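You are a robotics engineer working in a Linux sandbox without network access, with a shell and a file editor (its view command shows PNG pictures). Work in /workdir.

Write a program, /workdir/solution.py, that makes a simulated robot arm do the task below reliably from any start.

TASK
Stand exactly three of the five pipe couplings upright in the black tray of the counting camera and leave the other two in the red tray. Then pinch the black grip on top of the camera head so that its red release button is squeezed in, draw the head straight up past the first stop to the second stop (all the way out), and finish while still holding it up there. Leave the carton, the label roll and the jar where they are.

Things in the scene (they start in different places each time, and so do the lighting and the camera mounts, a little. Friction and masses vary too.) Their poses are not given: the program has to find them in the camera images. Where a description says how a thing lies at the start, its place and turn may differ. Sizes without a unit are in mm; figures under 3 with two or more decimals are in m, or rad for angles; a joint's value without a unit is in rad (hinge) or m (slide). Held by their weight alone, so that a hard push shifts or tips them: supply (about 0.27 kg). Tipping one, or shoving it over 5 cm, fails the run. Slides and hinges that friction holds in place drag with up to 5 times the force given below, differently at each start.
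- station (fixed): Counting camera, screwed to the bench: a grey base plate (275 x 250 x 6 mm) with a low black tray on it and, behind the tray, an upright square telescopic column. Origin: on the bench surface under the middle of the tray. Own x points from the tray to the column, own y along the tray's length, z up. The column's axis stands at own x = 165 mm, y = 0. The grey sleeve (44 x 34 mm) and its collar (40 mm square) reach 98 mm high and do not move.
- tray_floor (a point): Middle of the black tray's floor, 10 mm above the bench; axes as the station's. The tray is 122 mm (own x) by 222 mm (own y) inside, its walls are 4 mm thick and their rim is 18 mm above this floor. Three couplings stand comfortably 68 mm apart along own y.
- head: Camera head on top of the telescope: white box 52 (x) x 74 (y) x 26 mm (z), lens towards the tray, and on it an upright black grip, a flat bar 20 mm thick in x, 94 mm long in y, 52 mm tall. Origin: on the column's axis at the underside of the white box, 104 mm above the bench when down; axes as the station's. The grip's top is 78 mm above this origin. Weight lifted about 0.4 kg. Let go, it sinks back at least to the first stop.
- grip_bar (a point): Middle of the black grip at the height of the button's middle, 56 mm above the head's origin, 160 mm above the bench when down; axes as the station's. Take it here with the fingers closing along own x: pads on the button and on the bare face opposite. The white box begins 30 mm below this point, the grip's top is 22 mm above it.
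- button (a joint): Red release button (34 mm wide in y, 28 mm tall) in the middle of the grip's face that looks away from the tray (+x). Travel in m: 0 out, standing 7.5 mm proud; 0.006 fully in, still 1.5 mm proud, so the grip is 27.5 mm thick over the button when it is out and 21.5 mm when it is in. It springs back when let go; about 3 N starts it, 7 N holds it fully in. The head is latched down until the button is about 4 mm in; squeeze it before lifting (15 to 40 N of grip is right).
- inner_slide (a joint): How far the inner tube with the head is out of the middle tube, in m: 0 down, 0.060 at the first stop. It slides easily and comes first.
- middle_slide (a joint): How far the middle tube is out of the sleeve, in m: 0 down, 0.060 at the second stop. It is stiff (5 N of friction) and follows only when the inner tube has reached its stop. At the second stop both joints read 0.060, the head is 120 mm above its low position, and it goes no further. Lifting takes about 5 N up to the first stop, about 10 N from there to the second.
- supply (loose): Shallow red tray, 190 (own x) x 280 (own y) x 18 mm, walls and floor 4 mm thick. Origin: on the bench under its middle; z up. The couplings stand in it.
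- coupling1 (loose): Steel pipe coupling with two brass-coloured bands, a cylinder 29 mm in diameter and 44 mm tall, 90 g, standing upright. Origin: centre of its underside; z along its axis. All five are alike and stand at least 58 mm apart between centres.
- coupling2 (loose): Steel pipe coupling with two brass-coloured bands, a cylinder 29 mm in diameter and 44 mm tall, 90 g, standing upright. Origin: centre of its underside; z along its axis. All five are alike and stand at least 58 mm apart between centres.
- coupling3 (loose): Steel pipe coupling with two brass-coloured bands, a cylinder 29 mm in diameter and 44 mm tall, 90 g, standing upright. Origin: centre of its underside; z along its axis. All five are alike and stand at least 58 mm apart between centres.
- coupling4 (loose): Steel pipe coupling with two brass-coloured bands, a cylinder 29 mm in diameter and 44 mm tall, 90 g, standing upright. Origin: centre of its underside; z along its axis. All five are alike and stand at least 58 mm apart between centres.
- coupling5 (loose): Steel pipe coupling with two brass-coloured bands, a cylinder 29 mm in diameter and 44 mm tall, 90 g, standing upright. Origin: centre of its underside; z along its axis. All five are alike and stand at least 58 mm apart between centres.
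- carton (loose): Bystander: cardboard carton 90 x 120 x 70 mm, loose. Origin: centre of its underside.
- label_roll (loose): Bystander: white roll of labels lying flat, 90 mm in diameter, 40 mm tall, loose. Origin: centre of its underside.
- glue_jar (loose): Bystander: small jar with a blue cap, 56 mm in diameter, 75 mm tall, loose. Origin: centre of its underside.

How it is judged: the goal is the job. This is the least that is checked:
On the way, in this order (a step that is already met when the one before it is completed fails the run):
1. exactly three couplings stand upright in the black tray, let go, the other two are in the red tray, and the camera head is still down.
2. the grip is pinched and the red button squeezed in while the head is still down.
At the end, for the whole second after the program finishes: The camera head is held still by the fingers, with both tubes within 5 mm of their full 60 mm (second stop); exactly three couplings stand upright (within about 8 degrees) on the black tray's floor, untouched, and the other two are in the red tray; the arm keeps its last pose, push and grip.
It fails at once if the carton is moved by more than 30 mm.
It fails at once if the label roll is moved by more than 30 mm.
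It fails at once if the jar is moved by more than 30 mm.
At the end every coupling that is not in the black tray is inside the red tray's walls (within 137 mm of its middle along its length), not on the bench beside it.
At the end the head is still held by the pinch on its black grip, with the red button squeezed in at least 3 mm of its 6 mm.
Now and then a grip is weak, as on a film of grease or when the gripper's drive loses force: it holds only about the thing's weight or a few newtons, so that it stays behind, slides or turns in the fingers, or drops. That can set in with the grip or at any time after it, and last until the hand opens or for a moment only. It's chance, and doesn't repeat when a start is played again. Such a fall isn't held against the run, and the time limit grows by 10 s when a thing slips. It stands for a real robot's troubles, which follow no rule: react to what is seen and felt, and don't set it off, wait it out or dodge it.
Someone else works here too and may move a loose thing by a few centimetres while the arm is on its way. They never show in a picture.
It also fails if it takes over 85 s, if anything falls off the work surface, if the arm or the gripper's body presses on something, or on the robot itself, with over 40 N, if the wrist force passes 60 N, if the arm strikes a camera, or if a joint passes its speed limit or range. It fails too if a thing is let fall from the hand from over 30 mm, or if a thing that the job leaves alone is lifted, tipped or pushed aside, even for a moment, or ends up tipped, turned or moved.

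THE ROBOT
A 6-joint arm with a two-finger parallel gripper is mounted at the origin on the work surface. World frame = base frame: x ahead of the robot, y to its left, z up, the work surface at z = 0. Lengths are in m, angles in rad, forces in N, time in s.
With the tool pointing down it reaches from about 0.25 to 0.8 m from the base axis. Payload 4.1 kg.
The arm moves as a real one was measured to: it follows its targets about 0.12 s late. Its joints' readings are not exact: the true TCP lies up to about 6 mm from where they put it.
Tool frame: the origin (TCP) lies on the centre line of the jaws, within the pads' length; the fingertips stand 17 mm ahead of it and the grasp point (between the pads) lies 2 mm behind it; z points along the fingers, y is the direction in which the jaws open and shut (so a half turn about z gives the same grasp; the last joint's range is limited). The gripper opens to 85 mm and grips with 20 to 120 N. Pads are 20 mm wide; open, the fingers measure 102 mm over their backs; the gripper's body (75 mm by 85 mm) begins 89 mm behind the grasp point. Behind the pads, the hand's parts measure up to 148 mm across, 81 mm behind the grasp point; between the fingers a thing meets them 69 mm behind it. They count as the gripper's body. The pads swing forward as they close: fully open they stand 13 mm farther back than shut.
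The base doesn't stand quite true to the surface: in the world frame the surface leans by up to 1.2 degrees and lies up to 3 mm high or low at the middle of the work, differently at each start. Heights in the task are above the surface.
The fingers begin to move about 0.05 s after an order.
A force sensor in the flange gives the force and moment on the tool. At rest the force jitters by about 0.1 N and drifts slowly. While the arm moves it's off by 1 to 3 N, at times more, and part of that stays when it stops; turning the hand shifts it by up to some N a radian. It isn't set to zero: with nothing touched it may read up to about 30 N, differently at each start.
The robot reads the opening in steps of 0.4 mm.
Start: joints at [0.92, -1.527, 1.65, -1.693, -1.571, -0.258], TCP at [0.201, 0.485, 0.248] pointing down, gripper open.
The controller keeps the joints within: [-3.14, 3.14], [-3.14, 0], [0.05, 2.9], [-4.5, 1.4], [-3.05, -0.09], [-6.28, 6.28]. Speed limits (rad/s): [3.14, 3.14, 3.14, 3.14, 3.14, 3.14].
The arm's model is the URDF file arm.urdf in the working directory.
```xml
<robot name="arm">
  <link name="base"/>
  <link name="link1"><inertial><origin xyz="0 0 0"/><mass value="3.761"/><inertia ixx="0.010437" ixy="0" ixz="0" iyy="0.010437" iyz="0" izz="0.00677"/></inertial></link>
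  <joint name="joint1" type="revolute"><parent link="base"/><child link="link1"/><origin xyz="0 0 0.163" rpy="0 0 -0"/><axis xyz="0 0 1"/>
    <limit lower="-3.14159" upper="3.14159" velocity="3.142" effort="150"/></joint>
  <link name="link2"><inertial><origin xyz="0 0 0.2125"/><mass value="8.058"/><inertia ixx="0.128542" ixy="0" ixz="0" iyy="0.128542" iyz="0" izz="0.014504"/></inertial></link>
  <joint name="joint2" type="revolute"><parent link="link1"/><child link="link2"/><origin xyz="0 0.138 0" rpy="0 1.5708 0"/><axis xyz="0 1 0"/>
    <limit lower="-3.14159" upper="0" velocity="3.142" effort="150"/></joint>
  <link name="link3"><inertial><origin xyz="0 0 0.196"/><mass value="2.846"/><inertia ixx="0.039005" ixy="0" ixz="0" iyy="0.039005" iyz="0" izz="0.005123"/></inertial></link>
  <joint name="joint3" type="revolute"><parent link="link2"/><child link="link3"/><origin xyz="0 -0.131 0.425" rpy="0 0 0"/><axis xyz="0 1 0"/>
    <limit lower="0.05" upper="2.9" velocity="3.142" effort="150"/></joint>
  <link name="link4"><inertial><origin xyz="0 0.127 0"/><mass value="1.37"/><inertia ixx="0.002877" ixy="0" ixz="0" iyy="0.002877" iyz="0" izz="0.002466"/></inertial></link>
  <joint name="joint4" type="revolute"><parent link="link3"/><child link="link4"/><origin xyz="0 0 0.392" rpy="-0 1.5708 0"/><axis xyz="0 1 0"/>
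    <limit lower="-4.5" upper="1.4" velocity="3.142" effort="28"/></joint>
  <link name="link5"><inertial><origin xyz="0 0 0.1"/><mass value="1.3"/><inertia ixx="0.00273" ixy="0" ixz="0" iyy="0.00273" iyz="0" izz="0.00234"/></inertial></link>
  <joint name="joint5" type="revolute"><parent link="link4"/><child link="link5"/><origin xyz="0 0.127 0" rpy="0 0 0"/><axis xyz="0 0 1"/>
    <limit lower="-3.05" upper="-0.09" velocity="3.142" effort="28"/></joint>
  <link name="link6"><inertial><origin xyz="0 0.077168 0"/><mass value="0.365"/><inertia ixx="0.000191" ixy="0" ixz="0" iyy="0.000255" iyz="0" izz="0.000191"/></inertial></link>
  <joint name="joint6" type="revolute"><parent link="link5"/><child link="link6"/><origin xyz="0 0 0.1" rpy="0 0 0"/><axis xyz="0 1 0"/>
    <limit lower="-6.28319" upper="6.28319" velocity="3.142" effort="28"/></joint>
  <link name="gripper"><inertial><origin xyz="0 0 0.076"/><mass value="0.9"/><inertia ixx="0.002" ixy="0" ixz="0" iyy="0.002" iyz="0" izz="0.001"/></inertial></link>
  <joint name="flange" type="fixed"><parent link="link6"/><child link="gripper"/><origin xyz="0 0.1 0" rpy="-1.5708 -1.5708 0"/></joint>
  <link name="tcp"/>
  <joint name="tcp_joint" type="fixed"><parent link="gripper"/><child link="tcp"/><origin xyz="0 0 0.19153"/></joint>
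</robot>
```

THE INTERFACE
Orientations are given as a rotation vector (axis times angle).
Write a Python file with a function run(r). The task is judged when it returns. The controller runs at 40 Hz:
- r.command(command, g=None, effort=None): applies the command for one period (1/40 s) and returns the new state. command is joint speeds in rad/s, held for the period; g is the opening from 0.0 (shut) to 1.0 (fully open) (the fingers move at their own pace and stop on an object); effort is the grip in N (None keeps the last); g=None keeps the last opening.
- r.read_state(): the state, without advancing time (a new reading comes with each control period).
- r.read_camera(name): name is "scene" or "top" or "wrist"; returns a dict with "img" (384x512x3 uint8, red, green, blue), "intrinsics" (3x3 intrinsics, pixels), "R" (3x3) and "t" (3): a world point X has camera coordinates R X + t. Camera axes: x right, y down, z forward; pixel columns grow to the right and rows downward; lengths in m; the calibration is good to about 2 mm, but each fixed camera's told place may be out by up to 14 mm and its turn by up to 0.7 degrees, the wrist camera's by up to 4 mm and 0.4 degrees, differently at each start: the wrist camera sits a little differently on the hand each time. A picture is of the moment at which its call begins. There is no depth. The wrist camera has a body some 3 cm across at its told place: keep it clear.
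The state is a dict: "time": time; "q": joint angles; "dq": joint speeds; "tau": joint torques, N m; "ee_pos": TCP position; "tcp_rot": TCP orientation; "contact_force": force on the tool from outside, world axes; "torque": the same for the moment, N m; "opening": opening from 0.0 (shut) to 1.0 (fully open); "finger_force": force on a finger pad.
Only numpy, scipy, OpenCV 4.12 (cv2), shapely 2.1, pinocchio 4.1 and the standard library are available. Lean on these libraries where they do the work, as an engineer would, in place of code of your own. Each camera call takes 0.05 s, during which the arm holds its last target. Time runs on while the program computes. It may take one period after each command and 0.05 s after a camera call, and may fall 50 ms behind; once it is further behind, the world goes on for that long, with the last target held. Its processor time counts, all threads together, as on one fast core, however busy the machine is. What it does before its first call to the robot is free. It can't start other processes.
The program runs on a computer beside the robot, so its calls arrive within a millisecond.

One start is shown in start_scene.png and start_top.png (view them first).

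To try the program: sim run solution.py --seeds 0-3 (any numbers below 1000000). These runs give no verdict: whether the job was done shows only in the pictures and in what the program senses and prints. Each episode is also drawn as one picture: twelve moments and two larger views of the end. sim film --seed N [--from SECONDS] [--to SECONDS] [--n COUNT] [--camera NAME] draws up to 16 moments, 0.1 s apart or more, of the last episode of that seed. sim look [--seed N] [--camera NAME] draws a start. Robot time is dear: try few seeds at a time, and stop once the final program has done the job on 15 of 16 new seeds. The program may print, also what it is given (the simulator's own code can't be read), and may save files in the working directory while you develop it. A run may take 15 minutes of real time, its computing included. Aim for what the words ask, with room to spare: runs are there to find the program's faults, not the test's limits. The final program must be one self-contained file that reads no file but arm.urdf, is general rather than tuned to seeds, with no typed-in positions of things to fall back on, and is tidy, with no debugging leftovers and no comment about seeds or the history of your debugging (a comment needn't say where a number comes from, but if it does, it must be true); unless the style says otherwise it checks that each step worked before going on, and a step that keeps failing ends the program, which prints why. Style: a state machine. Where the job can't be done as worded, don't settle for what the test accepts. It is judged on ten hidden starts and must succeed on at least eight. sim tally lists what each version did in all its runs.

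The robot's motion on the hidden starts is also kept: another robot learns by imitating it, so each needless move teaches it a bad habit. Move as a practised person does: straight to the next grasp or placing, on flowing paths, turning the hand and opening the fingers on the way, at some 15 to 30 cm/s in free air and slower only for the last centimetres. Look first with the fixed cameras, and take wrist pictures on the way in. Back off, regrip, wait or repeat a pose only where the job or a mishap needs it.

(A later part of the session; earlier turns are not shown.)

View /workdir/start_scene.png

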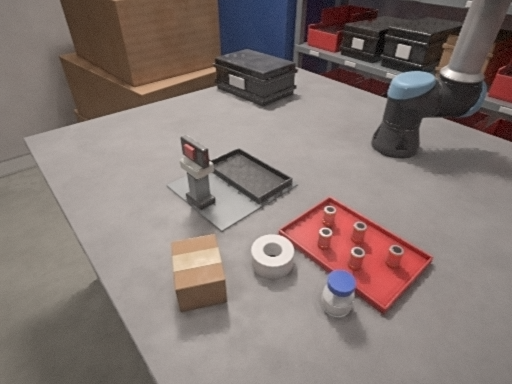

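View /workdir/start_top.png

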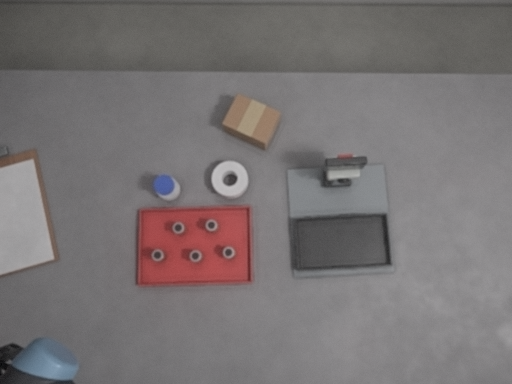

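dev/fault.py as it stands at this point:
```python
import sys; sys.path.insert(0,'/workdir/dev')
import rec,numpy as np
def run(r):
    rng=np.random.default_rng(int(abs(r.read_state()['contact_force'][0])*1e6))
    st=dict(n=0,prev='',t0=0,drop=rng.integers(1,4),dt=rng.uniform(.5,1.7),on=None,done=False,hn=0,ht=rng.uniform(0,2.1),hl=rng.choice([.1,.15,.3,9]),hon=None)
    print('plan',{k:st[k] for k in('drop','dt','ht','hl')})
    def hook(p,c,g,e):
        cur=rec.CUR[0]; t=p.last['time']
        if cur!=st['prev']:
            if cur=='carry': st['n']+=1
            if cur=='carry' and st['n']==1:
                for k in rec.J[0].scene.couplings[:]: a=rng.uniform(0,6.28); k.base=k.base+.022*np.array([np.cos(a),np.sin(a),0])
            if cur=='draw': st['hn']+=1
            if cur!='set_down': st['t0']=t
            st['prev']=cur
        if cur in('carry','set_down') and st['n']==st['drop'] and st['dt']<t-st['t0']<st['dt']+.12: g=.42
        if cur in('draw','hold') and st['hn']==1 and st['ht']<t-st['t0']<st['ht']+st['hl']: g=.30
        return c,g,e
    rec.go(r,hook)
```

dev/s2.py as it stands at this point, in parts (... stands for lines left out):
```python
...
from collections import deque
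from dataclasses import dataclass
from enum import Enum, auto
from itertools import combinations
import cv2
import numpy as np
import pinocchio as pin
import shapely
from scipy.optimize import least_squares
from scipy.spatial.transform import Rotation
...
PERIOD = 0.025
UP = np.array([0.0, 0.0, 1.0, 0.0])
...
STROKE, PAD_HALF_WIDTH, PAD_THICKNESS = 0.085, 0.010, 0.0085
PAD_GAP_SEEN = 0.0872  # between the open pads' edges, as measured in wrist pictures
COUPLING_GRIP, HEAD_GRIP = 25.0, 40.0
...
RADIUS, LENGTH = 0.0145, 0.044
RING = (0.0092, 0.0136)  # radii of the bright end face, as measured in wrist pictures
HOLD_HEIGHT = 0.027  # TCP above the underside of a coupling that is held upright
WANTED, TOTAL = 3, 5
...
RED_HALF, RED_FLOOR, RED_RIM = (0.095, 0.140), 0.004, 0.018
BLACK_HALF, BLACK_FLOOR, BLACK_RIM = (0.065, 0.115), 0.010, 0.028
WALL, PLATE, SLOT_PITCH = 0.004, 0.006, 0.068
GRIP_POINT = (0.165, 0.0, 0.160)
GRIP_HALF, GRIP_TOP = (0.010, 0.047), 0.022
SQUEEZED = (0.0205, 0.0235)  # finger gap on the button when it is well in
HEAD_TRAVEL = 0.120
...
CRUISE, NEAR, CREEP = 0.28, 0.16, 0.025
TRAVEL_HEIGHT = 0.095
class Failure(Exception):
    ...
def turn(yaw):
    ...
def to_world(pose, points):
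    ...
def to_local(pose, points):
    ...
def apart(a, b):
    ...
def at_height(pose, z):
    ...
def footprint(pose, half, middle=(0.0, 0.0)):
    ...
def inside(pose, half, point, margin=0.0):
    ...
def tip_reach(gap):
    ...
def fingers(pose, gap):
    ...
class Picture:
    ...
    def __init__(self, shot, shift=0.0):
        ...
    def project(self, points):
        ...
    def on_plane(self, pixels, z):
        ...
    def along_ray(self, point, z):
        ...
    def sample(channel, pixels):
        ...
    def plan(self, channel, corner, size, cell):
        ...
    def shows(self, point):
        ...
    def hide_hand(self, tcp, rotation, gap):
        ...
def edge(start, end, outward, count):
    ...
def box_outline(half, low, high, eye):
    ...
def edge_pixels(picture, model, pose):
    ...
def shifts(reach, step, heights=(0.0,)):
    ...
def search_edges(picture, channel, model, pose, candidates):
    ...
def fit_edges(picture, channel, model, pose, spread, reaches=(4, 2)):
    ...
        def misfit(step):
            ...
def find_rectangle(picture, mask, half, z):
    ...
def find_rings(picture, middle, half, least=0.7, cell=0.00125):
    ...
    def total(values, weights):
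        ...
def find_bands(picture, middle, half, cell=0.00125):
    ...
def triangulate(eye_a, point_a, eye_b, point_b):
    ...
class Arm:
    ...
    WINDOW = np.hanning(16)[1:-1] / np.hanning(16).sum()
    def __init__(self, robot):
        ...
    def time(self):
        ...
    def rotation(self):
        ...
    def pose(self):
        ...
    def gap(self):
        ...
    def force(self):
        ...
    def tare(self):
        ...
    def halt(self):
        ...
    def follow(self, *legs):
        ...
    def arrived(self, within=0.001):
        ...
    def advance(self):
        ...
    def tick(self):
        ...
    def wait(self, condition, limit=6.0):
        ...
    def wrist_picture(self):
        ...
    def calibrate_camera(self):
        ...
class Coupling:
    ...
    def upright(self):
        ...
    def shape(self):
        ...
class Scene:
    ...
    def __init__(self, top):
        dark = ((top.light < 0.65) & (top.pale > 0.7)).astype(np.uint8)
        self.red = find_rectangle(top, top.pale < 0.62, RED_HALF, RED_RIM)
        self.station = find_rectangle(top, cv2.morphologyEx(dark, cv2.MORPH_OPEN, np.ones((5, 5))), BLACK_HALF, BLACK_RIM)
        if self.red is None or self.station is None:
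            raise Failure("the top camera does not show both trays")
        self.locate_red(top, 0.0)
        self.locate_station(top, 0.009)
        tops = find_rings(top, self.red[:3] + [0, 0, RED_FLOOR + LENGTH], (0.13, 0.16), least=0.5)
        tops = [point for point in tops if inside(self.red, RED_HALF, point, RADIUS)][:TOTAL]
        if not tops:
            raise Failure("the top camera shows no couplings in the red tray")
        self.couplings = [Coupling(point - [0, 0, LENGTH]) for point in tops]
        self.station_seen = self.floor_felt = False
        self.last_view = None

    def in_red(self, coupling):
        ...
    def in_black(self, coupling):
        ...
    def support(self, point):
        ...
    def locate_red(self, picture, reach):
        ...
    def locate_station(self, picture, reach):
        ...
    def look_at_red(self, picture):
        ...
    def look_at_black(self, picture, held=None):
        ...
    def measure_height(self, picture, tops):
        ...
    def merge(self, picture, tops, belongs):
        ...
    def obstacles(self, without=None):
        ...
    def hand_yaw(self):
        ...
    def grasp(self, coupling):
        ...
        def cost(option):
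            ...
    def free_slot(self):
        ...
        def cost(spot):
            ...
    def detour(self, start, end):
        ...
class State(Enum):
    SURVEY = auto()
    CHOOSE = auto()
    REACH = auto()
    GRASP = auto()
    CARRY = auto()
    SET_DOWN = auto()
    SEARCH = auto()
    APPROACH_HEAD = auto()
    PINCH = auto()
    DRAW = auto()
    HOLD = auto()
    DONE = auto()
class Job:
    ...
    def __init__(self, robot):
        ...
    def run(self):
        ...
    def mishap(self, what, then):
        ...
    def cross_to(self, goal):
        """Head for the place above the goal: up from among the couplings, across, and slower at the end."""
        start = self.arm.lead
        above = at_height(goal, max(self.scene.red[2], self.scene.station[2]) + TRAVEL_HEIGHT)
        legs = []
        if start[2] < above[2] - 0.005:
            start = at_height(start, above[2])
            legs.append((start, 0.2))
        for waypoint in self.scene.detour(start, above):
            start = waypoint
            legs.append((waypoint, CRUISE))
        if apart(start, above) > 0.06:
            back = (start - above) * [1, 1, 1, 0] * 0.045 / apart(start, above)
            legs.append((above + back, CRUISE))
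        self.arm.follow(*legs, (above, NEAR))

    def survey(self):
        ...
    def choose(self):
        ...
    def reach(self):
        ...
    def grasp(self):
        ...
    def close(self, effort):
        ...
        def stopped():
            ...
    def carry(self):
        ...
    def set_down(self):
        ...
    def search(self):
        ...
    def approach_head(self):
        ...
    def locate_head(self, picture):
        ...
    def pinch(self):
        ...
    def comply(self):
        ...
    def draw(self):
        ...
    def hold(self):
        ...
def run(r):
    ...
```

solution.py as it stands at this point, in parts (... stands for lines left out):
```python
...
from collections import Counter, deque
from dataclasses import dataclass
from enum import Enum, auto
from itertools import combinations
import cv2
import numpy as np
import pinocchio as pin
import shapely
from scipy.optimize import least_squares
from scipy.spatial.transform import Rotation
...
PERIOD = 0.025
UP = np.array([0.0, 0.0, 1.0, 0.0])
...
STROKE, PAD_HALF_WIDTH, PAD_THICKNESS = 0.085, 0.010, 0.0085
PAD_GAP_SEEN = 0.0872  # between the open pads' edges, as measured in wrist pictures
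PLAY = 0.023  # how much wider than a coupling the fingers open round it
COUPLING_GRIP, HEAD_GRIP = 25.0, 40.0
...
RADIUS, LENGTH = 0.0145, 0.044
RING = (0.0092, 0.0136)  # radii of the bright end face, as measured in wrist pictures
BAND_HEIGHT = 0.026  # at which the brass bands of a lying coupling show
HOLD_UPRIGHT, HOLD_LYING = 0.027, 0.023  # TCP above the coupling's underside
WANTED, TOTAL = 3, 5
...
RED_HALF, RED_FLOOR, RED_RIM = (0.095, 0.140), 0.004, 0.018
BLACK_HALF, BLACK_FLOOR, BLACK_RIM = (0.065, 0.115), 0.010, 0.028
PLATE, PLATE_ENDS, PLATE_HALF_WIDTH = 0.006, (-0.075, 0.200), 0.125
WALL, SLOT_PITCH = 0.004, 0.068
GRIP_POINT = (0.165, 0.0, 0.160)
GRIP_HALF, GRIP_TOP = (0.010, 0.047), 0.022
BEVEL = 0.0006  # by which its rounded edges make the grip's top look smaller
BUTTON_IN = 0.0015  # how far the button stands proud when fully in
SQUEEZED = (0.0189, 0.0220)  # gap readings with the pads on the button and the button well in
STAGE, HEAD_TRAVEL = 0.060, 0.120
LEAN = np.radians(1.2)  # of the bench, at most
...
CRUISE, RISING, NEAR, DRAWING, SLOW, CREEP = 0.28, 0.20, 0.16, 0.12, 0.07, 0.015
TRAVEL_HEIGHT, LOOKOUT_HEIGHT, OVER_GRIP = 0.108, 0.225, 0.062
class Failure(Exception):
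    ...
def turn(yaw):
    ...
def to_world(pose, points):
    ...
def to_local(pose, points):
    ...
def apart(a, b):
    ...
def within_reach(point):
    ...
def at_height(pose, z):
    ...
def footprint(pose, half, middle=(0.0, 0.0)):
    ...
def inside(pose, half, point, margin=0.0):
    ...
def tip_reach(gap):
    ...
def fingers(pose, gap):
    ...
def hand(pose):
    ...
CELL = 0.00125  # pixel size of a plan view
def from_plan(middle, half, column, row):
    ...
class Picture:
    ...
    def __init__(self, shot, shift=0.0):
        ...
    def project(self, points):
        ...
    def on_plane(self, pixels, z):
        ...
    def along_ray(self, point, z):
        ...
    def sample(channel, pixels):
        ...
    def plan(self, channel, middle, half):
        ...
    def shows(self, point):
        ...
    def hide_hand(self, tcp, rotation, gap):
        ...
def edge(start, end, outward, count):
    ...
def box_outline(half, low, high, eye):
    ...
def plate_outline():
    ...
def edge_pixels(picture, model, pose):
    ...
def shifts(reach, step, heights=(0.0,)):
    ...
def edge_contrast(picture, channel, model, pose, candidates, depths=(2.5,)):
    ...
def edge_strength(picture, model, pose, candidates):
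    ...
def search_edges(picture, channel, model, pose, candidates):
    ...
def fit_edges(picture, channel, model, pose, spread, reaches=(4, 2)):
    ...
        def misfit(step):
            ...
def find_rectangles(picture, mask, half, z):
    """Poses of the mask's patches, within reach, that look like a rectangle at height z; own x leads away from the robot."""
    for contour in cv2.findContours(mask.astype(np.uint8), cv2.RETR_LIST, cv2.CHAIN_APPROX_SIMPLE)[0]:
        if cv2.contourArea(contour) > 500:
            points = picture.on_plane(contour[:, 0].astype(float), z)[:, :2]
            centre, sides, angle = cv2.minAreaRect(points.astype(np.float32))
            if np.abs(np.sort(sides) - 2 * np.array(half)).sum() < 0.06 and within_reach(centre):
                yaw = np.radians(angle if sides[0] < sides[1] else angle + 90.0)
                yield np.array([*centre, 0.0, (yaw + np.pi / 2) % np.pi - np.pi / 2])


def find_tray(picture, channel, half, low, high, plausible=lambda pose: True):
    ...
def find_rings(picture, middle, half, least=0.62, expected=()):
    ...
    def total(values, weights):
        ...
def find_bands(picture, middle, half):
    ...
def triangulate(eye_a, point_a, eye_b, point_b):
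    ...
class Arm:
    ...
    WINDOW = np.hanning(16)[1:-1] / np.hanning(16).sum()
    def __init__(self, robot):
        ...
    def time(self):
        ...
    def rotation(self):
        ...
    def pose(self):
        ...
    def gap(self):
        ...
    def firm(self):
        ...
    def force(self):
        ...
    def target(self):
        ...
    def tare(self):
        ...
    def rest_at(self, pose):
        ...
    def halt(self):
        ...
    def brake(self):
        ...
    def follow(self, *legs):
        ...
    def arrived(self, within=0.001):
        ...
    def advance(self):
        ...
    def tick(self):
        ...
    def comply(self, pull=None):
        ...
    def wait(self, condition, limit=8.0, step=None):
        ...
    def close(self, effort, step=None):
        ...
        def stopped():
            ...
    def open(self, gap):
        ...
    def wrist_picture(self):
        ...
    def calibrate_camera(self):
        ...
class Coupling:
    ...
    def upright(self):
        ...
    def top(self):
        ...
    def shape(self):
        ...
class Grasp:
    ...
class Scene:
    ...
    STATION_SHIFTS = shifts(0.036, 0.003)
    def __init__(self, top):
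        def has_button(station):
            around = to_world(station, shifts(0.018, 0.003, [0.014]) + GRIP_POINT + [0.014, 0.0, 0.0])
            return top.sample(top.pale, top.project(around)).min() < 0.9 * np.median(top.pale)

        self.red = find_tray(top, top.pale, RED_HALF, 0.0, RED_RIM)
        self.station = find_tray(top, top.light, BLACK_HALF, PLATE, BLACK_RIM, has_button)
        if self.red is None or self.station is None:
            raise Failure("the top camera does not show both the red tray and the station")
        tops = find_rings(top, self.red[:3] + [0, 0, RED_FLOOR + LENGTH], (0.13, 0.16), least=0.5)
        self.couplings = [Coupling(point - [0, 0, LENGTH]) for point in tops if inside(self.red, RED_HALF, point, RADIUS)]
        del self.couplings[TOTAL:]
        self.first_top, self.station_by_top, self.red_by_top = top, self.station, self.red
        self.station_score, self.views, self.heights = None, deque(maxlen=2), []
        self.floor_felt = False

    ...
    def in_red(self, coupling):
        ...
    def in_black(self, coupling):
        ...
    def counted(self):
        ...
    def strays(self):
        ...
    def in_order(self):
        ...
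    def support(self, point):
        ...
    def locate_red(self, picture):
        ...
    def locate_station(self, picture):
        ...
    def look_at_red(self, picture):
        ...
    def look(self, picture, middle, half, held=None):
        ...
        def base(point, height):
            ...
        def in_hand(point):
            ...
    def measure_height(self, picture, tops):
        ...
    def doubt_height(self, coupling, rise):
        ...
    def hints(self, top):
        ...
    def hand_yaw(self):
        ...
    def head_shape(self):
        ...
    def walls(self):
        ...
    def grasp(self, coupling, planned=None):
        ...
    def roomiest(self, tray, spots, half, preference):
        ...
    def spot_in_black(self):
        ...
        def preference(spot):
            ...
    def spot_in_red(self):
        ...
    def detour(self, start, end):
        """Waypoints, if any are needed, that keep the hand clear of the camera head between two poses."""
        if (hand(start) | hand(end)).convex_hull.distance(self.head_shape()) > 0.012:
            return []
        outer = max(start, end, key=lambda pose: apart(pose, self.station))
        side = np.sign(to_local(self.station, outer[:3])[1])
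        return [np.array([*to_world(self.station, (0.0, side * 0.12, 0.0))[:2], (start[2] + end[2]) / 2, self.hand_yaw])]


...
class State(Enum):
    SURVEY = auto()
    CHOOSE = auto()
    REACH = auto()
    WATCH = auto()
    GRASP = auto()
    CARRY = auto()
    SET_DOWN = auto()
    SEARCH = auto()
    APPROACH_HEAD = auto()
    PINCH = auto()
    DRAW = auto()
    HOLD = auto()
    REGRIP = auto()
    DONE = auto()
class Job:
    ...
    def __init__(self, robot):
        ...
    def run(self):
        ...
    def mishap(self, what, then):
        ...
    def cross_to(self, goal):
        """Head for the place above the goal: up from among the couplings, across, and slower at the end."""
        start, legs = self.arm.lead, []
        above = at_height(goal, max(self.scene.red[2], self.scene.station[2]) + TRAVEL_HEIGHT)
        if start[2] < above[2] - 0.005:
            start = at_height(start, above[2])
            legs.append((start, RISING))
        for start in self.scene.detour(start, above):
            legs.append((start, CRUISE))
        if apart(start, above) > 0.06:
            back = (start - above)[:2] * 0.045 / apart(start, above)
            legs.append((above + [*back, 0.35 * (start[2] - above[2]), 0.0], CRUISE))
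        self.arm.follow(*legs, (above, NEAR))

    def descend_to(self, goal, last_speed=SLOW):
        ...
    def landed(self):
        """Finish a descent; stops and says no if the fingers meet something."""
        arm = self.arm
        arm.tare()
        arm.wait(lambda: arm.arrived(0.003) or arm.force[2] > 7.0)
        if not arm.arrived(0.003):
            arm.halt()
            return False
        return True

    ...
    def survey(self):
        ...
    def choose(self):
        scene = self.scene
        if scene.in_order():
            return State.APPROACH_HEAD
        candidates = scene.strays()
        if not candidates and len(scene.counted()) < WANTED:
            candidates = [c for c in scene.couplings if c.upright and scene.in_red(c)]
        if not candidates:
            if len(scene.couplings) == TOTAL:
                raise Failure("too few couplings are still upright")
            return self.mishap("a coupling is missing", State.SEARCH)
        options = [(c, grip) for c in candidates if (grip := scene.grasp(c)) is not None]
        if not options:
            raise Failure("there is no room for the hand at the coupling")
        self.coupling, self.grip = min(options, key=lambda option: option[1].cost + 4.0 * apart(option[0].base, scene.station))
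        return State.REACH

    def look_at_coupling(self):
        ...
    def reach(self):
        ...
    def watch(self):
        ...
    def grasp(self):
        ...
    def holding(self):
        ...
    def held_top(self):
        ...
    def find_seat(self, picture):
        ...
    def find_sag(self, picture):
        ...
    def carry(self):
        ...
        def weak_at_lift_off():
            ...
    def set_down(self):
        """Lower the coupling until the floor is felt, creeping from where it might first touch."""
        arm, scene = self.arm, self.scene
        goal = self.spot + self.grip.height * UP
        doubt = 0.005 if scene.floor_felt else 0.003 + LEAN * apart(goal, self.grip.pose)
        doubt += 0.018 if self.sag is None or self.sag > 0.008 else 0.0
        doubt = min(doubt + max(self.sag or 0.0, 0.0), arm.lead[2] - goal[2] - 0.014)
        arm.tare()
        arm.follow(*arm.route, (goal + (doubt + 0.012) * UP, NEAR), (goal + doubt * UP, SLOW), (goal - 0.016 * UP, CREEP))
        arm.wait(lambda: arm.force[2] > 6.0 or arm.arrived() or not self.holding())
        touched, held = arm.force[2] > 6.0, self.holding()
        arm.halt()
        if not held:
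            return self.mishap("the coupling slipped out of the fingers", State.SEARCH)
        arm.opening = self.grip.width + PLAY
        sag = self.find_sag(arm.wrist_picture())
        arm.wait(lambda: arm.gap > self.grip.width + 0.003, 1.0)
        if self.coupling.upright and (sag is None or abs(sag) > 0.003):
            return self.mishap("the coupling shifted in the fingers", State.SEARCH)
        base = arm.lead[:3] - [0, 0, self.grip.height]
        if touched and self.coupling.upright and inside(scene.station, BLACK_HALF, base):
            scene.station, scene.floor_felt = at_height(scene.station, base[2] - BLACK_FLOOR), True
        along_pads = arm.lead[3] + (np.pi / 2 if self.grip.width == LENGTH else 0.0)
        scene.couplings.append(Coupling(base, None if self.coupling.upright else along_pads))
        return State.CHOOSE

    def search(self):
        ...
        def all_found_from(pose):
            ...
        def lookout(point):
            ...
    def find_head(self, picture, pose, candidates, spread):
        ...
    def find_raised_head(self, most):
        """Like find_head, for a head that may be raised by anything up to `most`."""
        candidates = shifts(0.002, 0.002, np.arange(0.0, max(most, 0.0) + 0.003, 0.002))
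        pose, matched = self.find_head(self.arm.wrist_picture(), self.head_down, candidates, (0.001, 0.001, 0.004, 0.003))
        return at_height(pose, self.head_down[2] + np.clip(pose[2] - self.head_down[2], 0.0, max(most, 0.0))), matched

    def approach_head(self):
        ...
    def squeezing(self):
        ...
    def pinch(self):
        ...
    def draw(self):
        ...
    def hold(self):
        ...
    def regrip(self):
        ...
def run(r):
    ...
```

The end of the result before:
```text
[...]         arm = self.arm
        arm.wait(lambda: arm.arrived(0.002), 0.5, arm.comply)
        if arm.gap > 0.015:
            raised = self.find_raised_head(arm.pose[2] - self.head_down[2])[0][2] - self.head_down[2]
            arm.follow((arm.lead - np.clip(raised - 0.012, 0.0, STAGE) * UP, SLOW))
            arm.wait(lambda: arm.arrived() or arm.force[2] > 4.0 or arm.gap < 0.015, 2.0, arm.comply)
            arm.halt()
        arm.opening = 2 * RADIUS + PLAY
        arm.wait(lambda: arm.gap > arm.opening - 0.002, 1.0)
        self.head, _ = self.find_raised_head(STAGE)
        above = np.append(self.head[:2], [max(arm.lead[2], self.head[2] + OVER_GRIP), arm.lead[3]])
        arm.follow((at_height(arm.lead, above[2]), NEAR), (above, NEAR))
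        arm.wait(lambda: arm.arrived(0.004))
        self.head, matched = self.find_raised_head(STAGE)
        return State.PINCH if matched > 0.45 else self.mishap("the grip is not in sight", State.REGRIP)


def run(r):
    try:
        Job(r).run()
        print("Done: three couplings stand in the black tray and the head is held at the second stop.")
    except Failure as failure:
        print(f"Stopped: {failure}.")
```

```bash
cd /workdir; python3 - <<'E'
s=open('solution.py').read()
def rep(a,b):
    global s
    assert s.count(a)==1,a
    s=s.replace(a,b)
rep('''"""Poses of the mask's patches, within reach, that look like a rectangle at height z; own x leads away from the robot."""''','''"""Poses, with own x away from the robot, of the patches within reach that look like a rectangle at height z."""''')
rep('''        self.couplings = [Coupling(point - [0, 0, LENGTH]) for point in tops if inside(self.red, RED_HALF, point, RADIUS)]
        del self.couplings[TOTAL:]
''','''        tops = [point for point in tops if inside(self.red, RED_HALF, point, RADIUS)]
        self.couplings = [Coupling(point - [0, 0, LENGTH]) for point in tops[:TOTAL]]
''')
rep('''        if (hand(start) | hand(end)).convex_hull.distance(self.head_shape()) > 0.012:
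''','''        head, ends = self.head_shape(), hand(start) | hand(end)
        if ends.convex_hull.distance(head) > np.clip(ends.distance(head) - 0.001, 0.0, 0.012):
''')
rep('''        return [np.array([*to_world(self.station, (0.0, side * 0.12, 0.0))[:2], (start[2] + end[2]) / 2, self.hand_yaw])]
''','''        x, y, _ = to_world(self.station, (0.0, side * 0.12, 0.0))
        return [np.array([x, y, (start[2] + end[2]) / 2, self.hand_yaw])]
''')
rep('''min(options, key=lambda option: option[1].cost + 4.0 * apart(option[0].base, scene.station))''','''min(options, key=lambda o: o[1].cost + 4.0 * apart(o[0].base, scene.station))''')
rep('''        arm.follow(*arm.route, (goal + (doubt + 0.012) * UP, NEAR), (goal + doubt * UP, SLOW), (goal - 0.016 * UP, CREEP))
        arm.wait(lambda: arm.force[2] > 6.0 or arm.arrived() or not self.holding())
''','''        creep = (goal - 0.016 * UP, CREEP)

        def stopped():
            return arm.force[2] > 6.0 or arm.arrived() or not self.holding()

        arm.follow(*arm.route, (goal + (doubt + 0.012) * UP, NEAR), (goal + doubt * UP, SLOW), creep)
        arm.wait(stopped)
        if self.holding() and arm.pose[2] > goal[2] + doubt + 0.004:
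            # Too high for the floor, and the force is unreliable at speed: feel again, slowly
            arm.halt()
            arm.wait(lambda: not self.holding(), 0.2)
            arm.follow((at_height(goal, arm.lead[2]), CREEP), creep)
            arm.wait(stopped)
''')
rep('''        arm.tare()
        creep = (goal - 0.016 * UP, CREEP)
''','''        creep = (goal - 0.016 * UP, CREEP)
''')
rep('''        arm.follow(*arm.route, (goal + (doubt''','''        arm.tare()
        arm.follow(*arm.route, (goal + (doubt''')
rep('''        pose, matched = self.find_head(self.arm.wrist_picture(), self.head_down, candidates, (0.001, 0.001, 0.004, 0.003))
''','''        picture = self.arm.wrist_picture()
        pose, matched = self.find_head(picture, self.head_down, candidates, (0.001, 0.001, 0.004, 0.003))
''')
rep('''        for start in self.scene.detour(start, above):
            legs.append((start, CRUISE))
''','''        for waypoint in self.scene.detour(start, above):
            legs.append((waypoint, CRUISE))
            start = waypoint
''')
open('solution.py','w').write(s)
E
awk 'length>120{print FILENAME":"FNR": "$0}' solution.py; grep -E "^\s*def " solution.py | sed 's/(.*//' | sort | uniq -d; sed -n '1,/^class Arm/p' solution.py | head -150; sim run dev/fault.py --seeds 11-12; sim run dev/fault.py --seeds 16-17
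```

```text
        def stopped
    def __init__
    def grasp
"""Stand three couplings in the counting camera's tray, then draw its head up to the second stop.

A state machine (class Job) drives an arm that follows smoothed waypoints (class Arm) and keeps a
picture of the bench (class Scene). Poses are (x, y, z, yaw), in metres and radians.
"""
from collections import Counter, deque
from dataclasses import dataclass
from enum import Enum, auto
from itertools import combinations

import cv2
import numpy as np
import pinocchio as pin
import shapely
from scipy.optimize import least_squares
from scipy.spatial.transform import Rotation

cv2.setNumThreads(1)

PERIOD = 0.025
UP = np.array([0.0, 0.0, 1.0, 0.0])

# Gripper
STROKE, PAD_HALF_WIDTH, PAD_THICKNESS = 0.085, 0.010, 0.0085
PAD_GAP_SEEN = 0.0872  # between the open pads' edges, as measured in wrist pictures
PLAY = 0.023  # how much wider than a coupling the fingers open round it
COUPLING_GRIP, HEAD_GRIP = 25.0, 40.0

# Couplings
RADIUS, LENGTH = 0.0145, 0.044
RING = (0.0092, 0.0136)  # radii of the bright end face, as measured in wrist pictures
BAND_HEIGHT = 0.026  # at which the brass bands of a lying coupling show
HOLD_UPRIGHT, HOLD_LYING = 0.027, 0.023  # TCP above the coupling's underside
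WANTED, TOTAL = 3, 5

# Trays (outer half sizes; heights above the bench) and camera head
RED_HALF, RED_FLOOR, RED_RIM = (0.095, 0.140), 0.004, 0.018
BLACK_HALF, BLACK_FLOOR, BLACK_RIM = (0.065, 0.115), 0.010, 0.028
PLATE, PLATE_ENDS, PLATE_HALF_WIDTH = 0.006, (-0.075, 0.200), 0.125
WALL, SLOT_PITCH = 0.004, 0.068
GRIP_POINT = (0.165, 0.0, 0.160)
GRIP_HALF, GRIP_TOP = (0.010, 0.047), 0.022
BEVEL = 0.0006  # by which its rounded edges make the grip's top look smaller
BUTTON_IN = 0.0015  # how far the button stands proud when fully in
SQUEEZED = (0.0189, 0.0220)  # gap readings with the pads on the button and the button well in
STAGE, HEAD_TRAVEL = 0.060, 0.120
LEAN = np.radians(1.2)  # of the bench, at most

# Motion: speeds, and heights of the TCP
CRUISE, RISING, NEAR, DRAWING, SLOW, CREEP = 0.28, 0.20, 0.16, 0.12, 0.07, 0.015
TRAVEL_HEIGHT, LOOKOUT_HEIGHT, OVER_GRIP = 0.108, 0.225, 0.062


class Failure(Exception):
    """A step keeps failing; the message says why."""


# ---------------------------------------------------------------- geometry

def turn(yaw):
    c, s = np.cos(yaw), np.sin(yaw)
    return np.array([[c, -s, 0.0], [s, c, 0.0], [0.0, 0.0, 1.0]])


def to_world(pose, points):
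    return np.asarray(points) @ turn(pose[3]).T + pose[:3]


def to_local(pose, points):
    return (np.asarray(points) - pose[:3]) @ turn(pose[3])


def apart(a, b):
    """Level distance between two points or poses."""
    return np.hypot(a[0] - b[0], a[1] - b[1])


def within_reach(point):
    return 0.26 < np.hypot(point[0], point[1]) < 0.79


def at_height(pose, z):
    return np.array([pose[0], pose[1], z, pose[3]])


def footprint(pose, half, middle=(0.0, 0.0)):
    corners = np.array([[1, 1], [-1, 1], [-1, -1], [1, -1]]) * half + middle
    return shapely.Polygon(to_world(pose, np.column_stack([corners, np.zeros(4)]))[:, :2])


def inside(pose, half, point, margin=0.0):
    return bool(np.all(np.abs(to_local(pose, point)[:2]) < np.array(half) - margin))


def tip_reach(gap):
    """How far the fingertips stand ahead of the TCP; the pads swing back as they open."""
    return 0.017 - 0.013 * (gap / STROKE) ** 2.5


def fingers(pose, gap):
    """Footprint of both fingers."""
    half, reach = (PAD_HALF_WIDTH, PAD_THICKNESS / 2), (gap + PAD_THICKNESS) / 2
    return shapely.MultiPolygon([footprint(pose, half, (0.0, side * reach)) for side in (-1, 1)])


def hand(pose):
    """Footprint of the gripper's body and the wrist camera."""
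    return footprint(pose, (0.04, 0.075)) | footprint(pose, (0.02, 0.02), (0.075, 0.0))


# ---------------------------------------------------------------- pictures

CELL = 0.00125  # pixel size of a plan view


def from_plan(middle, half, column, row):
    return middle + [column * CELL - half[0], row * CELL - half[1], 0.0]


class Picture:
    """A camera's picture with its projection; `clear` marks the pixels that the hand leaves free."""

    def __init__(self, shot, shift=0.0):
        self.rgb, self.K, self.R = shot["img"], shot["intrinsics"], shot["R"]
        self.eye = -self.R.T @ shot["t"] + shift
        self.clear = np.ones(self.rgb.shape[:2], np.float32)
        red, green, blue = cv2.split(cv2.GaussianBlur(self.rgb.astype(np.float32), (0, 0), 0.7))
        usual = np.median(green[::8, ::8])
        self.green, self.light = green / usual, np.maximum(red, green) / usual
        self.pale = (green + blue + 10.0) / (2.0 * red + 10.0)
        self.yellow = (np.minimum(red, green) - blue) / (green + 40.0)

    def project(self, points):
        p = (points - self.eye) @ (self.K @ self.R).T
        return p[..., :2] / p[..., 2:]

    def on_plane(self, pixels, z):
        rays = np.concatenate([pixels, np.ones_like(pixels[..., :1])], -1) @ np.linalg.inv(self.K @ self.R).T
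        return self.eye + rays * (z - self.eye[2]) / rays[..., 2:]

    def along_ray(self, point, z):
        """The point at height z that appears where `point` does."""
        return self.eye + (point - self.eye) * (z - self.eye[2]) / (point[2] - self.eye[2])

    @staticmethod
    def sample(channel, pixels):
        table = pixels.reshape(-1, pixels.shape[-2], 2).astype(np.float32)
        return cv2.remap(channel, table, None, cv2.INTER_LINEAR).reshape(pixels.shape[:-1])

    def plan(self, channel, middle, half):
seed 11: ran (45.33 s, 0.07 s of it while the program computed)
  peaks (forces smoothed over 0.04 s; joint_speed as a share of its limit): {'wrist_N': 24.63, 'joint_speed': 0.57}
  printed:
    plan {'drop': np.int64(1), 'dt': 1.3821770755953857, 'ht': 1.9157017489373287, 'hl': np.float64(0.3)}
    5.6 s: the coupling slipped out of the fingers
    19.3 s: the coupling shifted in the fingers
    32.9 s: the coupling shifted in the fingers
    38.1 s: the head slipped in the fingers
    Done: three couplings stand in the black tray and the head is held at the second stop.
    surve@0.0 choos@0.0 reach@0.0 grasp@2.9 carry@4.1 (sag 0.0) searc@5.6 [new lying] choos@6.0 reach@6.0 watch@6.1 [jump 31 @6.8] [jump 11 @7.4] grasp@7.8 carry@9.1 (sag None) set_d@10.8 (z -0.0/0.0) choos@13.3 reach@13.3 [jump 22 @13.9] [jump 21 @13.9] grasp@14.2 [jump 30 @14.6] [jump 33 @14.6] carry@15.5 (sag 4.3) set_d@17.5 (z 10.6/10.6) searc@19.3 [new] choos@19.9 reach@19.9 [jump 9 @21.7] grasp@21.7 carry@22.9 (sag 0.5) set_d@24.8 (z 10.1/6.8) choos@26.6 reach@26.6 grasp@28.6 carry@29.9 (sag 5.2) set_d@31.6 (z 10.1/6.8) searc@32.9 [new] choos@33.5 appro@33.5 (head [-5.3 -4.4 -7. ]) pinch@34.7 draw@36.1 hold@38.1 (drag 17.3 lift 121.3 pull 13.2 gap 22.1) regri@38.1 (head [-7.7 -4.2 53. ]) pinch@40.5 draw@41.6 hold@43.4 (drag 17.3 lift 121.1 pull 14.6 gap 19.6)
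    saved 3013
    stalls []
seed 12: ran (42.76 s, 0.06 s of it while the program computed)
  peaks (forces smoothed over 0.04 s; joint_speed as a share of its limit): {'wrist_N': 19.42, 'joint_speed': 0.62}
  printed:
    plan {'drop': np.int64(1), 'dt': 1.203151374137075, 'ht': 1.1498580548064687, 'hl': np.float64(9.0)}
    4.7 s: the coupling slipped out of the fingers
    35.3 s: the head slipped in the fingers
    Done: three couplings stand in the black tray and the head is held at the second stop.
    surve@0.0 choos@0.0 reach@0.0 grasp@2.2 carry@3.4 (sag 0.0) searc@4.7 [new lying] choos@5.8 reach@5.8 watch@7.2 grasp@7.6 carry@8.9 [jump 21 @10.2] [jump 22 @10.7] [jump 21 @10.7] (sag None) set_d@10.7 (z 2.6/2.6) choos@13.6 reach@13.6 [jump 23 @14.5] grasp@14.5 carry@15.7 (sag 0.4) set_d@17.6 (z 2.7/5.7) choos@19.0 reach@19.0 grasp@21.0 carry@22.3 (sag -0.1) set_d@24.0 (z 2.7/6.9) choos@25.2 reach@25.2 grasp@27.1 carry@28.3 (sag 0.6) set_d@30.0 (z 3.0/5.2) choos@31.4 appro@31.4 (head [-3.   3.9  1.8]) pinch@32.9 draw@34.1 regri@35.3 (head [-3.7  4.6 50.6]) pinch@37.8 draw@38.9 hold@40.9 (drag 12.3 lift 121.9 pull 14.3 gap 19.6)
    saved 9900
    stalls []
seed 11 drawn, picture: /workdir/pics/film_78_11.png
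seed 12 drawn, picture: /workdir/pics/film_78_12.png
2 run
seed 16: ran (43.2 s)
  peaks (forces smoothed over 0.04 s; joint_speed as a share of its limit): {'wrist_N': 25.39, 'joint_speed': 0.4}
  printed:
    plan {'drop': np.int64(3), 'dt': 1.0209394571105297, 'ht': 0.7556029565304175, 'hl': np.float64(9.0)}
    6.7 s: the coupling shifted in the fingers
    14.8 s: the coupling shifted in the fingers
    20.1 s: the coupling slipped out of the fingers
    35.4 s: the head slipped in the fingers
    Done: three couplings stand in the black tray and the head is held at the second stop.
    surve@0.0 choos@0.0 reach@0.0 [jump 13 @1.8] [jump 14 @1.8] [jump 15 @1.8] [jump 13 @1.8] [jump 14 @1.8] [jump 15 @2.1] [jump 16 @2.1] [jump 15 @2.1] [jump 17 @2.1] [jump 15 @2.1] grasp@2.1 carry@3.3 (sag 0.8) set_d@5.2 (z 7.6/7.6) searc@6.7 [new] choos@7.3 reach@7.3 [jump 25 @8.9] [jump 25 @8.9] [jump 22 @9.3] [jump 22 @9.3] grasp@9.3 carry@10.5 (sag 12.7) set_d@12.5 (z 7.4/7.4) searc@14.8 [new] [gone] [new] choos@16.1 reach@16.1 grasp@17.8 carry@19.0 (sag 12.7) searc@20.1 [new lying] choos@20.4 reach@20.4 watch@20.5 grasp@21.1 carry@22.5 (sag None) set_d@23.6 (z 7.1/7.1) choos@26.2 reach@26.2 grasp@27.3 carry@28.5 (sag 0.3) set_d@30.4 (z 7.0/9.6) choos@31.9 appro@31.9 (head [-1.   4.6 -0.8]) pinch@33.4 draw@34.6 regri@35.4 (head [-0.2  4.3 12.9]) pinch@38.0 draw@39.1 hold@41.3 (drag 18.5 lift 120.4 pull 14.0 gap 19.3)
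    saved 5869
    stalls []
seed 17: ran (36.7 s)
  peaks (forces smoothed over 0.04 s; joint_speed as a share of its limit): {'wrist_N': 22.0, 'joint_speed': 0.3}
  printed:
    plan {'drop': np.int64(1), 'dt': 1.5903774635642183, 'ht': 2.082601620133429, 'hl': np.float64(0.1)}
    5.6 s: the coupling slipped out of the fingers
    Done: three couplings stand in the black tray and the head is held at the second stop.
    surve@0.0 choos@0.0 reach@0.0 grasp@2.7 carry@3.9 (sag 0.0) searc@5.6 [new lying] choos@6.0 reach@6.0 watch@6.0 grasp@6.6 carry@7.9 (sag None) set_d@9.6 (z 0.3/0.3) choos@12.7 reach@12.7 [jump 21 @13.2] [jump 22 @13.2] grasp@13.4 [jump 27 @13.7] carry@14.6 (sag -0.3) set_d@16.4 (z 1.7/8.1) choos@17.6 reach@17.6 grasp@19.6 [jump 18 @19.9] carry@20.9 (sag 0.7) set_d@22.7 (z 1.9/8.1) choos@24.0 reach@24.0 grasp@25.9 carry@27.1 (sag -0.2) set_d@28.8 (z 2.0/6.8) choos@30.1 appro@30.1 (head [-3.4 -3.1 -2.1]) pinch@31.6 draw@32.8 hold@34.8 (drag 17.5 lift 121.4 pull 14.5 gap 19.6)
    saved 4022
    stalls []
seed 16 drawn, picture: /workdir/pics/film_80_16.png
seed 17 drawn, picture: /workdir/pics/film_80_17.png
2 run
```

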